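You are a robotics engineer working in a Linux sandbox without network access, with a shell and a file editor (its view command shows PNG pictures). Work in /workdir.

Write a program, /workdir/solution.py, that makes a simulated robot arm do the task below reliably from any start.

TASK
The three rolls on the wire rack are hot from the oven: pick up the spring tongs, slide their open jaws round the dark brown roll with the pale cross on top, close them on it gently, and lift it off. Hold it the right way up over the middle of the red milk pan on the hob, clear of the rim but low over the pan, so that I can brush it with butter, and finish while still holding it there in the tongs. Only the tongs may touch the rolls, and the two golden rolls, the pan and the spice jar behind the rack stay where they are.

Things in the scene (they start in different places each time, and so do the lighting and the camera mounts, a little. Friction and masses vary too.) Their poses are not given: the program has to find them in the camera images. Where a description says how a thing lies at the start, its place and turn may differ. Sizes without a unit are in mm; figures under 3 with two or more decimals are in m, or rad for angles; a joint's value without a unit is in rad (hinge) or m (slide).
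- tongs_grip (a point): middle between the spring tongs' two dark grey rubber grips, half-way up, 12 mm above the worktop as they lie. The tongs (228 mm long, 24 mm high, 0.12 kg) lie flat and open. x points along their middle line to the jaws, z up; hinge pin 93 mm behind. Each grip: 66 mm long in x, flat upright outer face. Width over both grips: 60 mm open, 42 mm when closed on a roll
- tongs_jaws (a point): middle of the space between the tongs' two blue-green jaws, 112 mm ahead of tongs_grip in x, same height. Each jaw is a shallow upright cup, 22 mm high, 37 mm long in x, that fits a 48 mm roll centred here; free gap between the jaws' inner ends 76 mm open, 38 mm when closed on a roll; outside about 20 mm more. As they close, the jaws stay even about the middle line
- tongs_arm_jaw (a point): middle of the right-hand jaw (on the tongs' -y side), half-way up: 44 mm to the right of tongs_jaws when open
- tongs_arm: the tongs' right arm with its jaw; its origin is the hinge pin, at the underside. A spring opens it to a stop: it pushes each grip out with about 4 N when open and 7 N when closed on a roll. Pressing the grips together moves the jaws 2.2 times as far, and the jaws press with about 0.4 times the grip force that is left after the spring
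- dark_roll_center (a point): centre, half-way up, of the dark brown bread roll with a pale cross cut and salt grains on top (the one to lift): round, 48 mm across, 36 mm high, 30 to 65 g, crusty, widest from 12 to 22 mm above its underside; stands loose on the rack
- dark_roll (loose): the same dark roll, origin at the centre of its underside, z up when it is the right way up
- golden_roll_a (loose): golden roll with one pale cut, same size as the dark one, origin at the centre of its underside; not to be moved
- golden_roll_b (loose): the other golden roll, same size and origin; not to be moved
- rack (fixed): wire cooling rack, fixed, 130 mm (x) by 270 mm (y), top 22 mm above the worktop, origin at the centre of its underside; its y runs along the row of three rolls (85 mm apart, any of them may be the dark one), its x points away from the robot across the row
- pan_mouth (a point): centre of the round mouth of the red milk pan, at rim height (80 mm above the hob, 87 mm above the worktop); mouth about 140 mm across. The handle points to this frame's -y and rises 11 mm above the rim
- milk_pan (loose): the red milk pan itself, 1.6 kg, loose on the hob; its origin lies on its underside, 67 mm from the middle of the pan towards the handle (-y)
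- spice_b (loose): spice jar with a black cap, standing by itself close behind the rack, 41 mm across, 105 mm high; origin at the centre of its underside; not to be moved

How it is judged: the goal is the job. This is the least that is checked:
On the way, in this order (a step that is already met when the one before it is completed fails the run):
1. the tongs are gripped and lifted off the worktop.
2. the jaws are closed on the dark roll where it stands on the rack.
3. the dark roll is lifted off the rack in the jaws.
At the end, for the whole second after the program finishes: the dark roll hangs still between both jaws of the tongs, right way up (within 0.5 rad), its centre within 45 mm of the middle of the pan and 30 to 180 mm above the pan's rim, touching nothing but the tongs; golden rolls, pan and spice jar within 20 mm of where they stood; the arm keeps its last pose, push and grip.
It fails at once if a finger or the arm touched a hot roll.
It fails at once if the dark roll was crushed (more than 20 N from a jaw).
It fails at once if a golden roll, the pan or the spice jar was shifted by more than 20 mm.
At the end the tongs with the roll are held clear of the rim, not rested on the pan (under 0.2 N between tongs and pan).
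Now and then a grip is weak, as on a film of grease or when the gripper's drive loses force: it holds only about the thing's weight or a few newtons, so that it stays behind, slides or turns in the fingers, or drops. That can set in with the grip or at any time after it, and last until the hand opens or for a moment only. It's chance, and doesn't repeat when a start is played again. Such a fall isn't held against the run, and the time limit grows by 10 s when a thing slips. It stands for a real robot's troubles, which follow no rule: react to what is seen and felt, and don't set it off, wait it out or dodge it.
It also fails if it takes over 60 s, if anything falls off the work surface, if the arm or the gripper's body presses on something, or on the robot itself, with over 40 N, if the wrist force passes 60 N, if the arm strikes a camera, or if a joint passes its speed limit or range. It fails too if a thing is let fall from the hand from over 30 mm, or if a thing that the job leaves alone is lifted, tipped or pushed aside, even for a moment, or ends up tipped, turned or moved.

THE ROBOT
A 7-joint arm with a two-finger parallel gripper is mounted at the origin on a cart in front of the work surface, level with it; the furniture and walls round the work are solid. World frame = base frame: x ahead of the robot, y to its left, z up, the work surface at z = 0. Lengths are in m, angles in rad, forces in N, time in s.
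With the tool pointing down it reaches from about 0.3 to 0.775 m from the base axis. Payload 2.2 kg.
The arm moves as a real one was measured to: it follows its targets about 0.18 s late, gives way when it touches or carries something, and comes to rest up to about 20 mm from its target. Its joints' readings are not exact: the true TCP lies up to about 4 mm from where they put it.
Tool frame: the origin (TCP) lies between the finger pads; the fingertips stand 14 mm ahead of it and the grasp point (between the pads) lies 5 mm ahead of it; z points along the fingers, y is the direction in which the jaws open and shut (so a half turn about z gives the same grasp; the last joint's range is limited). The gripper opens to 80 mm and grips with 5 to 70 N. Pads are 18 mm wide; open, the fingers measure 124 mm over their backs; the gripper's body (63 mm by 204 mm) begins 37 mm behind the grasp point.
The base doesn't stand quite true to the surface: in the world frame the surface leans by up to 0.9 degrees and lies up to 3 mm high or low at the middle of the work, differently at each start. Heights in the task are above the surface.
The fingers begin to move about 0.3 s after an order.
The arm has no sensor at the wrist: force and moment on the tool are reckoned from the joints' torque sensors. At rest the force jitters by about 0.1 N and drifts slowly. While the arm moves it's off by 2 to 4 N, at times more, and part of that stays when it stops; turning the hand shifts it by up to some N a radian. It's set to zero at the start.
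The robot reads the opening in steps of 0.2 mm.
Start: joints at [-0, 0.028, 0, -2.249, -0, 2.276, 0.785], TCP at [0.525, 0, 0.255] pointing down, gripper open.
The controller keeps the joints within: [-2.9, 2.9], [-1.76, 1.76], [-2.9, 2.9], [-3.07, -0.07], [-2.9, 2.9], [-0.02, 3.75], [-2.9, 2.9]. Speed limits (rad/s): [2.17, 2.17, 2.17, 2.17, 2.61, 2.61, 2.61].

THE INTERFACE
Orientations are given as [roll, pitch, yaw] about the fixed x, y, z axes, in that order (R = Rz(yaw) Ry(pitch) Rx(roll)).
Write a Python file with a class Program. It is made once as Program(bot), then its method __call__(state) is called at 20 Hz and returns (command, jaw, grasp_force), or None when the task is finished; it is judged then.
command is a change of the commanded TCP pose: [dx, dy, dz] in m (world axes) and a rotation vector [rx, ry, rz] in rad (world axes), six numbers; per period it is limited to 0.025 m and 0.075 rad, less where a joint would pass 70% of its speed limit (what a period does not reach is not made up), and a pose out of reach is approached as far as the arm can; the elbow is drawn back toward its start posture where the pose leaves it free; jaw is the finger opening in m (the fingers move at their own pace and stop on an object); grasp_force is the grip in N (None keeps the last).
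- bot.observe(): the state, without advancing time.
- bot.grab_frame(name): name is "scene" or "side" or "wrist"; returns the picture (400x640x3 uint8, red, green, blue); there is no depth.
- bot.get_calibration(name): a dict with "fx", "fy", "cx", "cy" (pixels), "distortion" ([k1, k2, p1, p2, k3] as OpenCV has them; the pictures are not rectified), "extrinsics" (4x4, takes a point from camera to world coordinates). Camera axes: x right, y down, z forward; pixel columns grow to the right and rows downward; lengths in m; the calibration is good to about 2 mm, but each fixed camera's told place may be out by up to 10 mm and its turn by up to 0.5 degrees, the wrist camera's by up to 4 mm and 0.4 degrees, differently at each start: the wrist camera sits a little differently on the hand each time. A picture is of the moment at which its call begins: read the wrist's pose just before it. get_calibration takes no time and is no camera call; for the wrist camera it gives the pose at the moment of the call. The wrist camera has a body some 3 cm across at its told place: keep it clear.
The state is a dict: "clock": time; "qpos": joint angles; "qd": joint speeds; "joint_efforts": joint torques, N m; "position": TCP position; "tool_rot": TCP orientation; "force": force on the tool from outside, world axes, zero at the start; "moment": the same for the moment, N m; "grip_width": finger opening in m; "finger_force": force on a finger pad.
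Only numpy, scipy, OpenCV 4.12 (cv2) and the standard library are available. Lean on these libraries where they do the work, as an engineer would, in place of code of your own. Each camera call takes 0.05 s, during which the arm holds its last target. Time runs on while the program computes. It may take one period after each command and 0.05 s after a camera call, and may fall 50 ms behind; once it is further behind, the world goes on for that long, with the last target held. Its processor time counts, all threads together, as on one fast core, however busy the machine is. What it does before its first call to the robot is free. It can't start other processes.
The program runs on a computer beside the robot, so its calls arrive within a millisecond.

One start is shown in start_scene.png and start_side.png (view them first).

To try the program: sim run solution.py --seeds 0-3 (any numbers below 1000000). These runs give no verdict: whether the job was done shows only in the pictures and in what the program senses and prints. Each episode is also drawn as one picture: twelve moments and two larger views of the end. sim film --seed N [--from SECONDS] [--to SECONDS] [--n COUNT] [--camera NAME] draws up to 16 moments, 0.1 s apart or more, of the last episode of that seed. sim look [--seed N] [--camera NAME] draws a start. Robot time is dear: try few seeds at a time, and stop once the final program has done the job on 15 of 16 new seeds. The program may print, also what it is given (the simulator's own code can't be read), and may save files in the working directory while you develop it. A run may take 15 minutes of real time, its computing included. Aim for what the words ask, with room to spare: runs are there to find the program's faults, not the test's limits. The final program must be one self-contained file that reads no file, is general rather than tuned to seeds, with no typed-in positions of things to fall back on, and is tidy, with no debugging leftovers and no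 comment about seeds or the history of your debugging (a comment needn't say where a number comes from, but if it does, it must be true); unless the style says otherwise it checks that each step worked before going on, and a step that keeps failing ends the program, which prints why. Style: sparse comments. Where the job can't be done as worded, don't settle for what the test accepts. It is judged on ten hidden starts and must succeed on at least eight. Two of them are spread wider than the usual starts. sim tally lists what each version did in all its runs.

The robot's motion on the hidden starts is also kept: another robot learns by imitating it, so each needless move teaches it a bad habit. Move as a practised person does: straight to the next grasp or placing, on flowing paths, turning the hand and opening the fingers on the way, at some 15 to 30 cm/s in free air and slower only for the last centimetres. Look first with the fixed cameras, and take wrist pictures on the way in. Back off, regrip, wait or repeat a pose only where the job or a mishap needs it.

View /workdir/start_scene.png

View /workdir/start_side.png

```bash
cd /workdir; ls -la; sim --help; sim run --help; sim look --help; sim film --help; nproc; python3 -c "import cv2,scipy,numpy;print(cv2.__version__,scipy.__version__,numpy.__version__)"
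```

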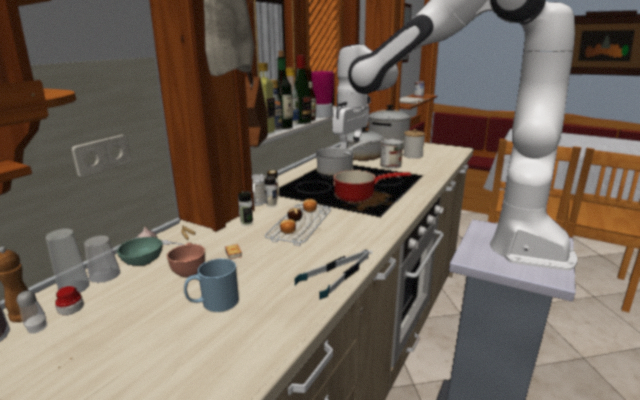

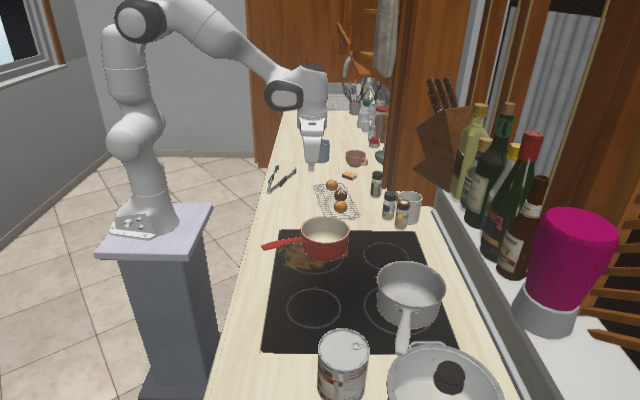

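```text
total 784
drwxr-xr-x  3 agent agent   4096 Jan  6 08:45 .
drwxr-xr-x 23 root  root    4096 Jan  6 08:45 ..
drwxr-xr-x  2 agent agent   4096 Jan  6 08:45 pics
-rw-r--r--  1 agent agent 403201 Jan  1  1970 start_scene.png
-rw-r--r--  1 agent agent 384946 Jan  1  1970 start_side.png
usage: sim [-h] {run,look,film,tally} ...

positional arguments:
  {run,look,film,tally}

options:
  -h, --help            show this help message and exit
usage: sim run [-h] [--seeds SEEDS] [--film] program

positional arguments:
  program

options:
  -h, --help     show this help message and exit
  --seeds SEEDS
  --film
usage: sim look [-h] [--seed SEED] [--camera CAMERA]

options:
  -h, --help       show this help message and exit
  --seed SEED
  --camera CAMERA
usage: sim film [-h] [--seed SEED] [--from START] [--to STOP] [--n N]
                [--camera CAMERA]

options:
  -h, --help       show this help message and exit
  --seed SEED
  --from START
  --to STOP
  --n N
  --camera CAMERA
4
4.12.0 1.16.1 2.3.5
```

```bash
cd /workdir; for s in 0 1 2; do sim look --seed $s; done; sim look --seed 0 --camera wrist; ls -la pics; sim tally
```

```text
picture: /workdir/pics/look_1.png
picture: /workdir/pics/look_2.png
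picture: /workdir/pics/look_3.png
picture: /workdir/pics/look_4.png
total 1496
drwxr-xr-x 2 agent agent   4096 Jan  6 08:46 .
drwxr-xr-x 3 agent agent   4096 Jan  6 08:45 ..
-rw-r--r-- 1 agent agent 395564 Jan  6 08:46 look_1.png
-rw-r--r-- 1 agent agent 400377 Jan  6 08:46 look_2.png
-rw-r--r-- 1 agent agent 405484 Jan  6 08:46 look_3.png
-rw-r--r-- 1 agent agent 315727 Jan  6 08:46 look_4.png
no runs yet
```

View /workdir/pics/look_1.png

View /workdir/pics/look_2.png

View /workdir/pics/look_3.png

View /workdir/pics/look_4.png

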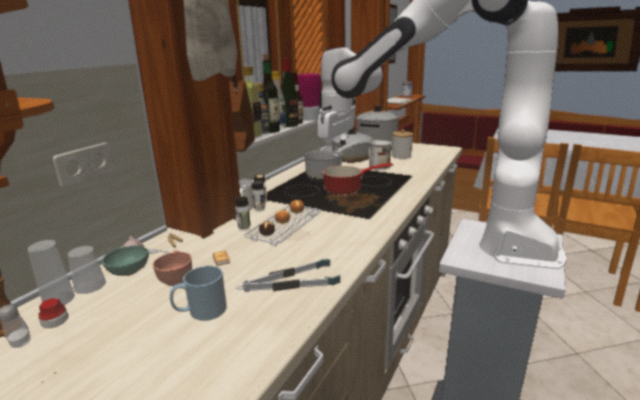

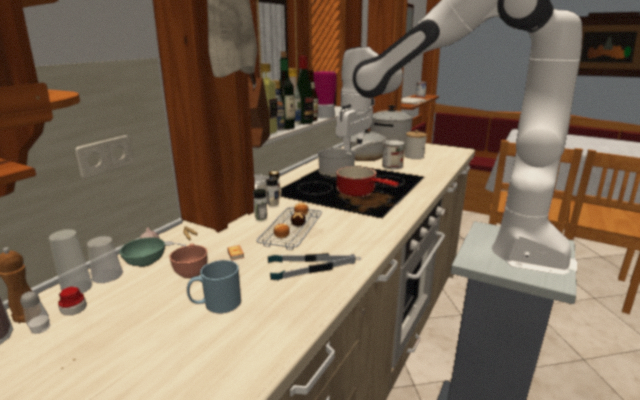

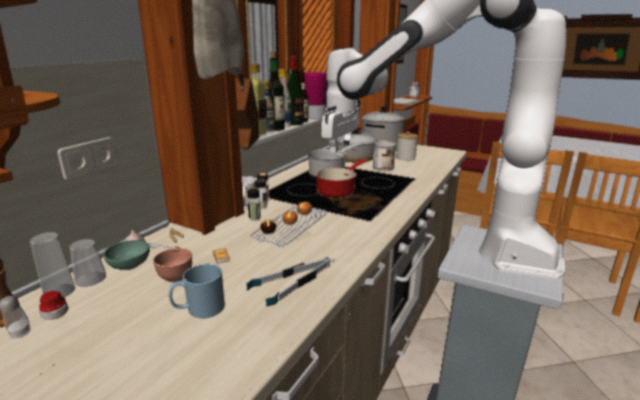

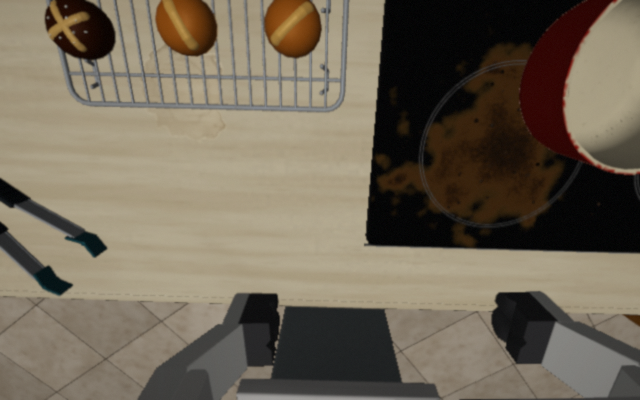

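```bash
mkdir -p /workdir/dev/data; cd /workdir; cat > dev/cap0.py <<'E'
import numpy as np, pickle, time, os
class Program:
    def __init__(s,bot):
        s.bot=bot
    def __call__(s,st):
        d={'state':st}
        for n in ('scene','side','wrist'):
            c=s.bot.get_calibration(n); d[n]=(s.bot.grab_frame(n),c)
        k=len([f for f in os.listdir('/workdir/dev/data') if f.startswith('s0_')])
        pickle.dump(d,open('/workdir/dev/data/s0_%d.pkl'%time.time_ns(),'wb'))
        np.set_printoptions(precision=4,suppress=True)
        if k<2:
            print(st)
            for n in ('scene','side','wrist'): print(n,d[n][1])
        return None
E
time sim run dev/cap0.py --seeds 0-1; ls dev/data
```

```text
seed 0: ran (1.45 s)
  peaks (forces smoothed over 0.04 s; joint_speed as a share of its limit): {'wrist_N': 0.05, 'joint_speed': 0.0}
  printed:
    {'clock': 0.0, 'qpos': array([-0.0001,  0.0304,  0.0001, -2.2504, -0.    ,  2.2766,  0.7854]), 'qd': array([-0.0024, -0.0009, -0.0016,  0.0005,  0.0016,  0.0035,  0.0004]), 'joint_efforts': array([ -0.2491, -29.7058,  -0.2108,  21.428 ,   0.4786,   2.4292,
             0.0294]), 'position': array([0.5242, 0.    , 0.2527]), 'tool_rot': array([-3.1416,  0.0041,  0.    ]), 'force': array([0., 0., 0.]), 'moment': array([-0.0024, -0.0016, -0.0037]), 'finger_force': 0.0, 'grip_width': 0.08058499999999999}
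    scene {'fx': 404.4543424323224, 'fy': 404.4543424323224, 'cx': 323.38712321954335, 'cy': 198.0313973355076, 'distortion': array([-0.0606,  0.    ,  0.    ,  0.    ,  0.    ]), 'extrinsics': array([[-0.8872, -0.1512,  0.436 , -0.0255],
           [-0.4607,  0.3448, -0.8178,  1.107 ],
           [-0.0267, -0.9264, -0.3756,  0.5653],
           [ 0.    ,  0.    ,  0.    ,  1.    ]])}
    side {'fx': 382.7804773770113, 'fy': 382.7804773770113, 'cx': 321.50864712475726, 'cy': 201.71082722993012, 'distortion': array([-0.0492,  0.    ,  0.    ,  0.    ,  0.    ]), 'extrinsics': array([[ 0.9991, -0.0373,  0.0192,  0.5352],
           [-0.0344, -0.4657,  0.8843, -1.1085],
           [-0.024 , -0.8842, -0.4665,  0.6939],
           [ 0.    ,  0.    ,  0.    ,  1.    ]])}
    wrist {'fx': 300.31287806555025, 'fy': 300.31287806555025, 'cx': 327.5157139933266, 'cy': 197.8968594869076, 'distortion': array([-0.0097,  0.    ,  0.    ,  0.    ,  0.    ]), 'extrinsics': array([[ 0.001 , -0.9383, -0.3459,  0.5993],
           [-1.    , -0.0007, -0.0009,  0.0195],
           [ 0.0006,  0.3459, -0.9383,  0.3306],
           [ 0.    ,  0.    ,  0.    ,  1.    ]])}
seed 1: ran (1.45 s)
  peaks (forces smoothed over 0.04 s; joint_speed as a share of its limit): {'wrist_N': 0.04, 'joint_speed': 0.0}
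  printed:
    {'clock': 0.0, 'qpos': array([-0.0001,  0.0304,  0.0001, -2.2504,  0.    ,  2.2766,  0.7854]), 'qd': array([-0.002 ,  0.0003,  0.0023,  0.0024,  0.0015,  0.0018,  0.0009]), 'joint_efforts': array([  0.0088, -29.4299,   0.0425,  21.5578,   0.4843,   2.451 ,
             0.0287]), 'position': array([0.5242, 0.    , 0.2527]), 'tool_rot': array([-3.1416,  0.0041, -0.    ]), 'force': array([0., 0., 0.]), 'moment': array([ 0.0036, -0.0083,  0.0024]), 'finger_force': 0.0, 'grip_width': 0.08058499999999999}
    scene {'fx': 404.4543424323224, 'fy': 404.4543424323224, 'cx': 323.38712321954335, 'cy': 198.0313973355076, 'distortion': array([-0.0606,  0.    ,  0.    ,  0.    ,  0.    ]), 'extrinsics': array([[-0.87  , -0.1902,  0.4549, -0.0008],
           [-0.493 ,  0.325 , -0.807 ,  1.1316],
           [ 0.0056, -0.9264, -0.3766,  0.5587],
           [ 0.    ,  0.    ,  0.    ,  1.    ]])}
    side {'fx': 382.7804773770113, 'fy': 382.7804773770113, 'cx': 321.50864712475726, 'cy': 201.71082722993012, 'distortion': array([-0.0492,  0.    ,  0.    ,  0.    ,  0.    ]), 'extrinsics': array([[ 0.9996, -0.0295,  0.0028,  0.5617],
           [-0.0174, -0.5048,  0.8631, -1.0975],
           [-0.0241, -0.8627, -0.5051,  0.7255],
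           [ 0.    ,  0.    ,  0.    ,  1.    ]])}
    wrist {'fx': 300.31287806555025, 'fy': 300.31287806555025, 'cx': 327.5157139933266, 'cy': 197.8968594869076, 'distortion': array([-0.0097,  0.    ,  0.    ,  0.    ,  0.    ]), 'extrinsics': array([[ 0.0009, -0.9383, -0.3459,  0.5993],
           [-1.    , -0.0007, -0.0009,  0.0195],
           [ 0.0006,  0.3459, -0.9383,  0.3306],
           [ 0.    ,  0.    ,  0.    ,  1.    ]])}
2 run
s0_1799225238107600513.pkl
s0_1799225238371146410.pkl

real	0m12.449s
user	0m0.026s
sys	0m0.013s
```

```bash
cd /workdir; sim run dev/cap0.py --seeds 2-15 | grep -c ran; cat > dev/v.py <<'E'
import numpy as np,pickle,glob,cv2
def load(): return [pickle.load(open(f,'rb')) for f in sorted(glob.glob('/workdir/dev/data/s0_*'))]
def proj(c,P):
    E=c['extrinsics'];p=(P-E[:3,3])@E[:3,:3]
    x=p[...,0]/p[...,2];y=p[...,1]/p[...,2];k=1+c['distortion'][0]*(x*x+y*y)
    return np.stack([c['fx']*x*k+c['cx'],c['fy']*y*k+c['cy']],-1)
def ortho(img,c,z,x0=.25,x1=.85,y0=-.5,y1=.6,res=.002):
    X,Y=np.meshgrid(np.arange(x1,x0,-res),np.arange(y1,y0,-res),indexing='ij')
    uv=proj(c,np.stack([X,Y,X*0+z],-1)).astype(np.float32)
    return cv2.remap(img,uv[...,0],uv[...,1],cv2.INTER_CUBIC)
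def save(n,im): cv2.imwrite('/workdir/dev/'+n+'.png',im[...,::-1])
E
cd dev; python3 -c "
from v import *
D=load()
for k in range(2):
  save('o%d'%k,np.vstack([np.hstack([ortho(*d[n],.012,res=.0025) for n in ('scene','side')]+[cv2.resize(d['wrist'][0],(384,240))]) for d in D[k*8:k*8+8]]))
"
```

```text
14
```

View /workdir/dev/o0.png

View /workdir/dev/o1.png

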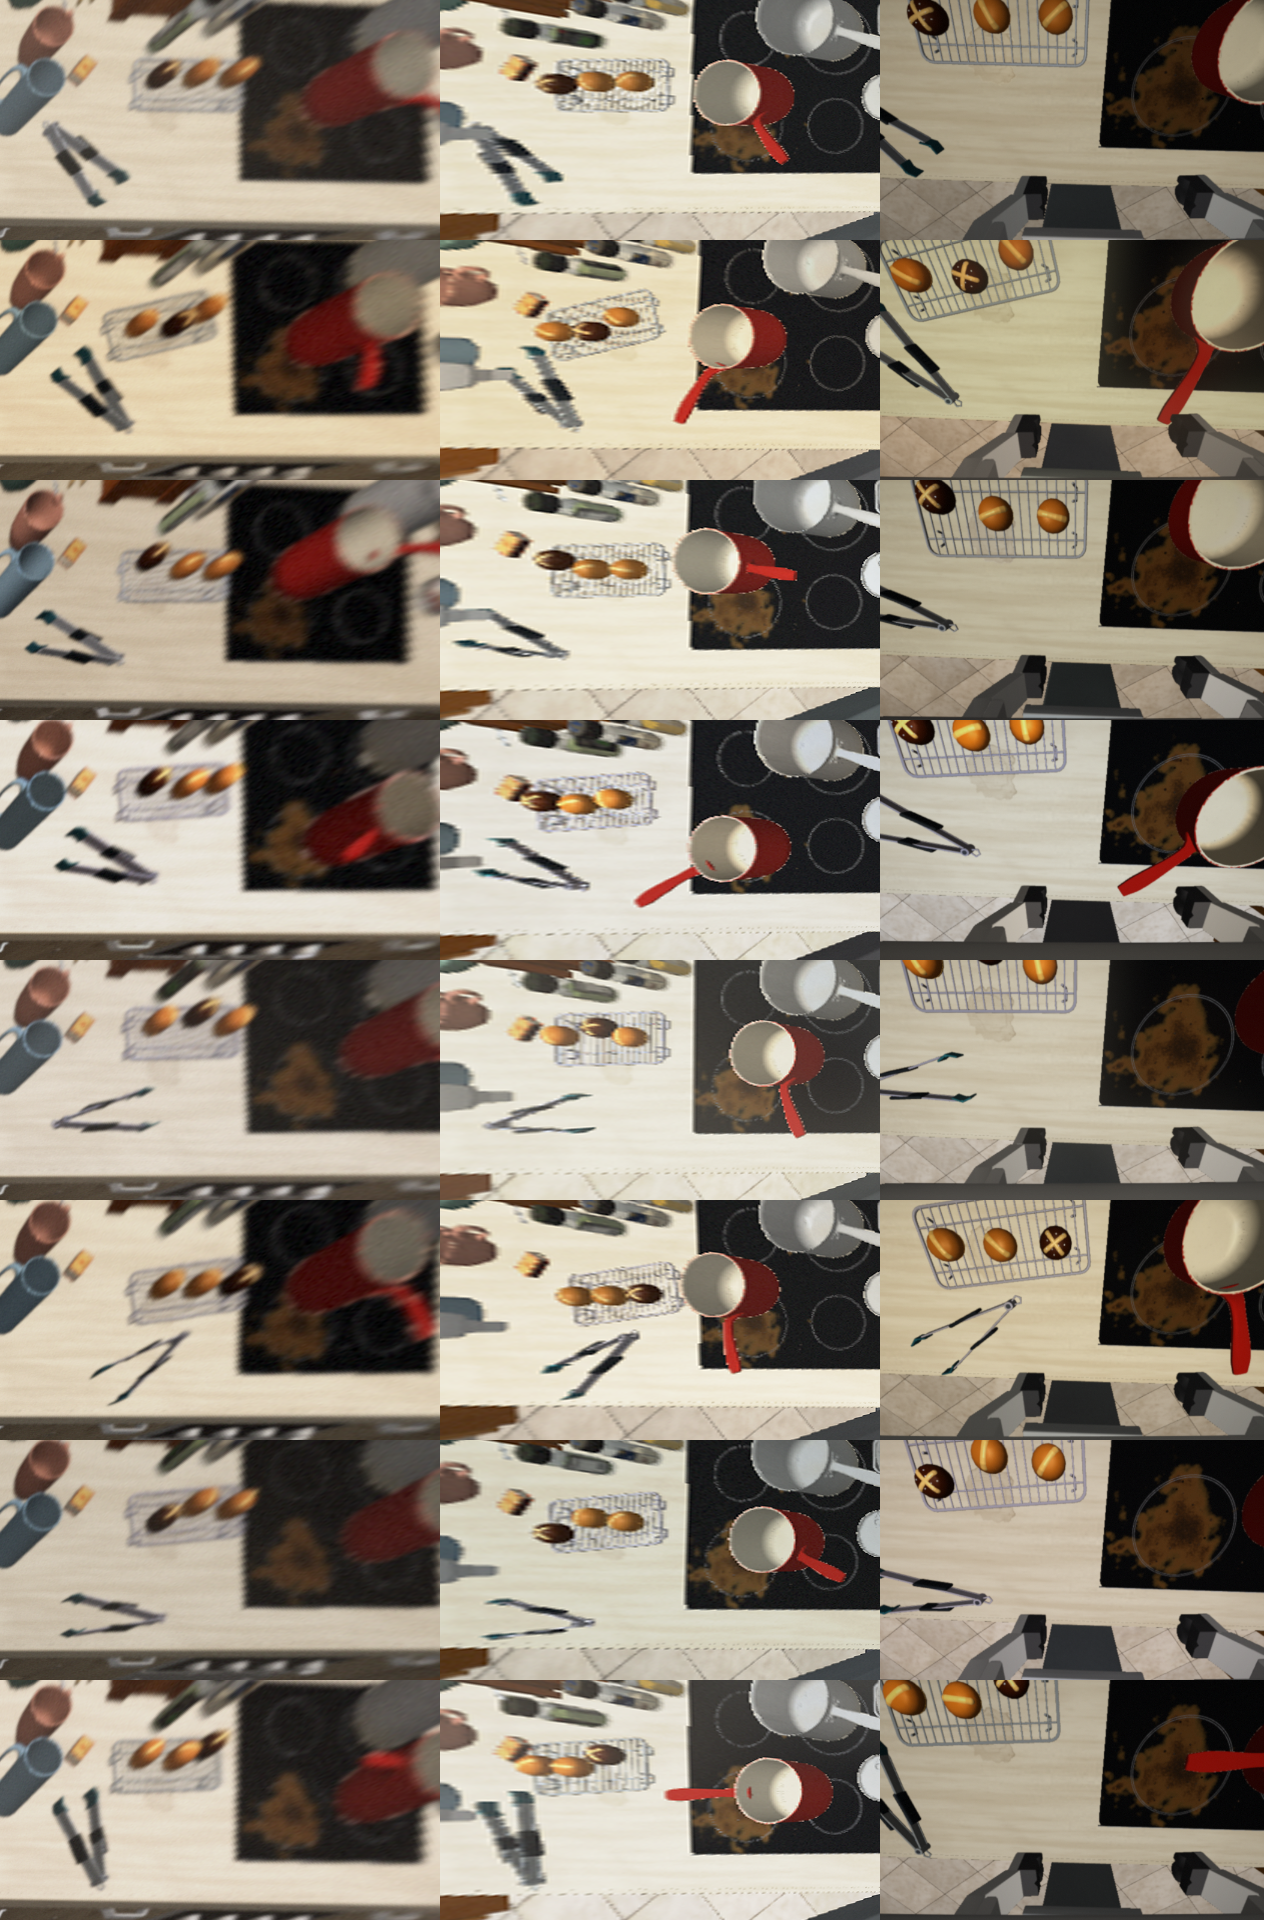

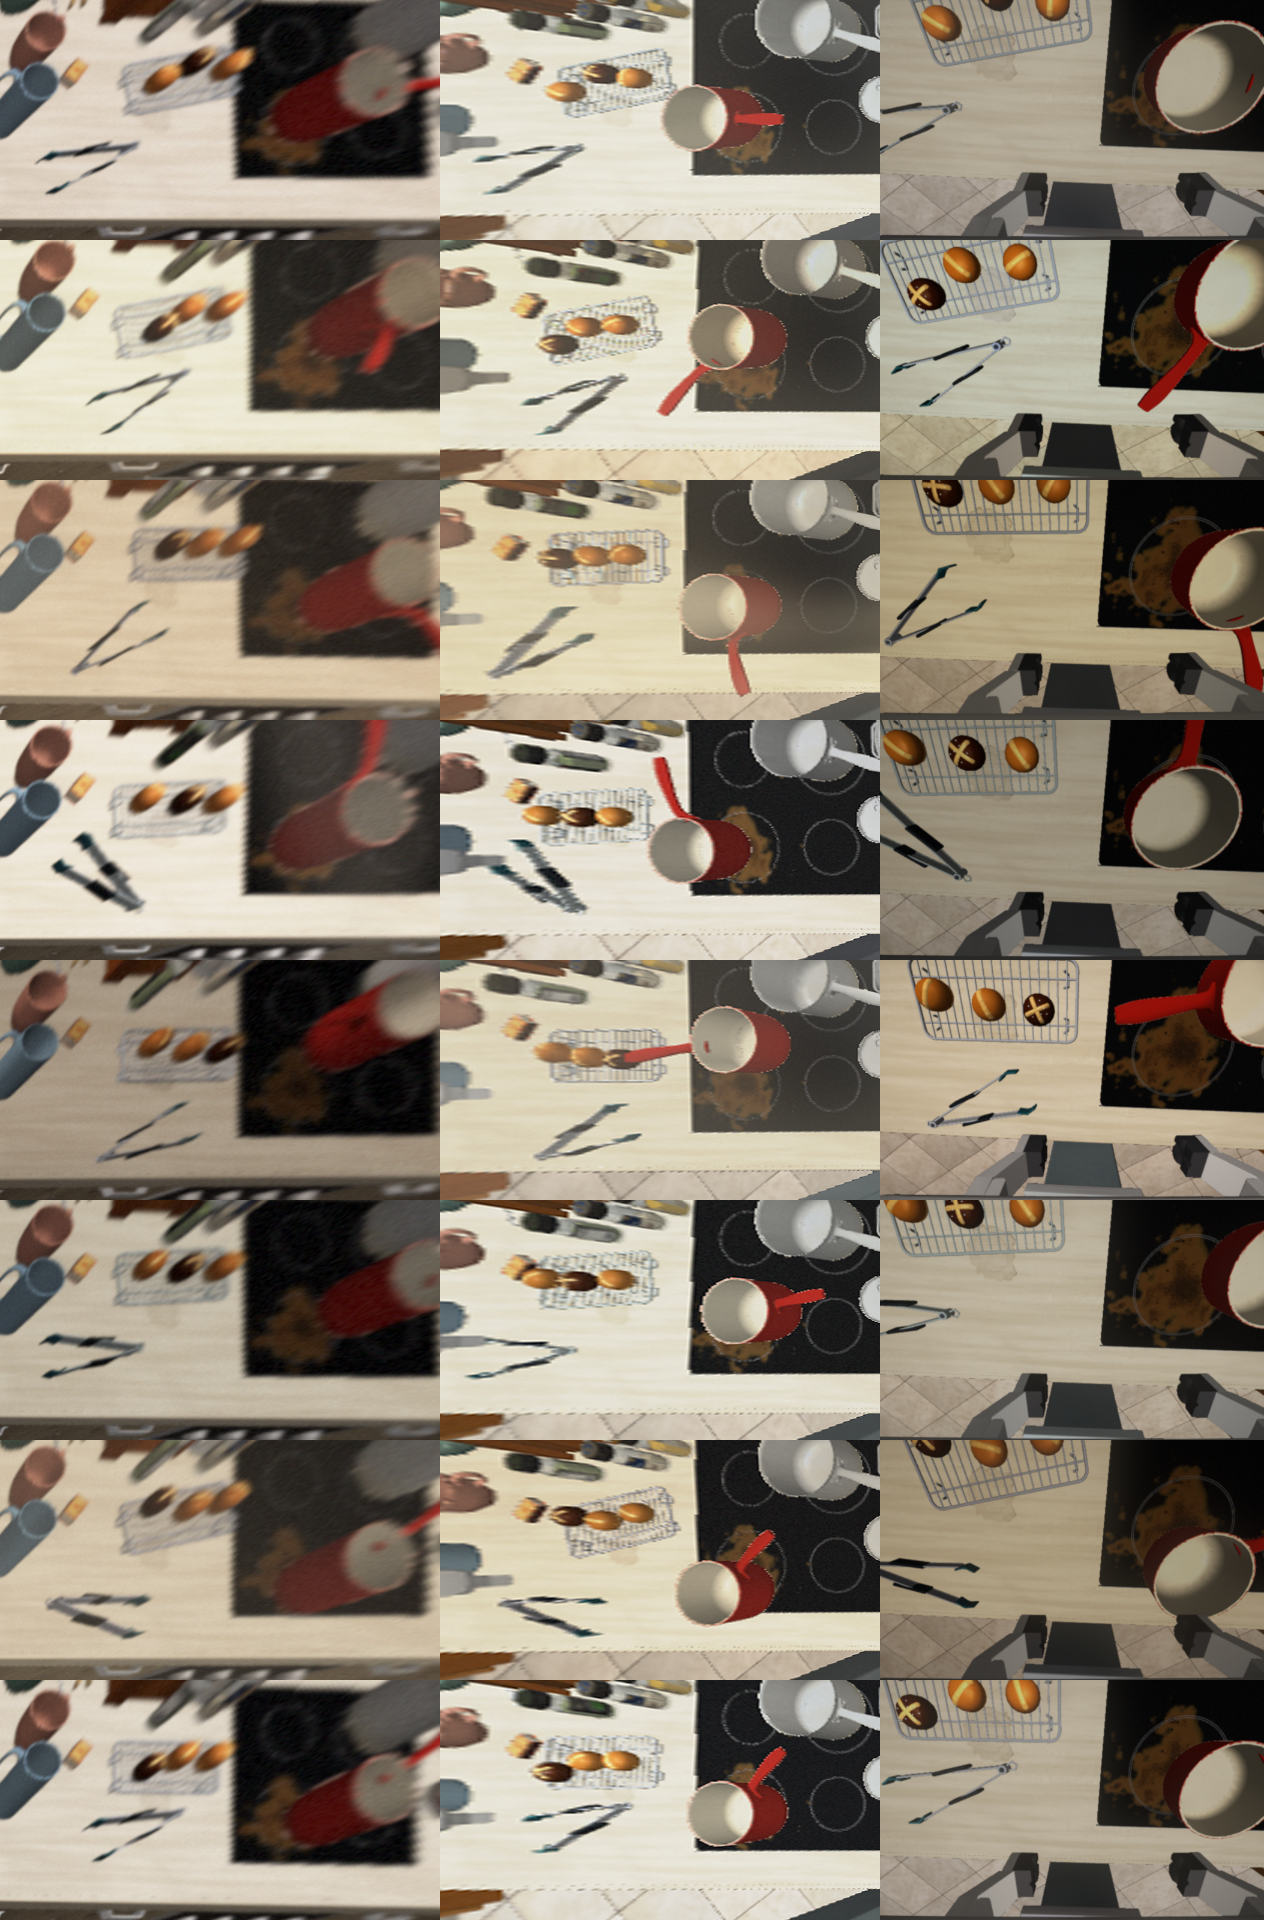

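```bash
cd /workdir/dev; python3 -c "
from v import *
D=load()
up=lambda a,k:cv2.resize(a,None,fx=k,fy=k,interpolation=cv2.INTER_CUBIC)
save('z',np.vstack([np.hstack([up(D[i]['wrist'][0][140:300,0:280],3) for i in p]) for p in ((5,9),(12,10))]))
save('f',np.vstack([np.hstack([up(D[i]['wrist'][0][270:400,120:640],2) for i in p]) for p in ((0,1),(3,4),(5,12),(9,14))]))
"
```

View /workdir/dev/z.png

View /workdir/dev/f.png

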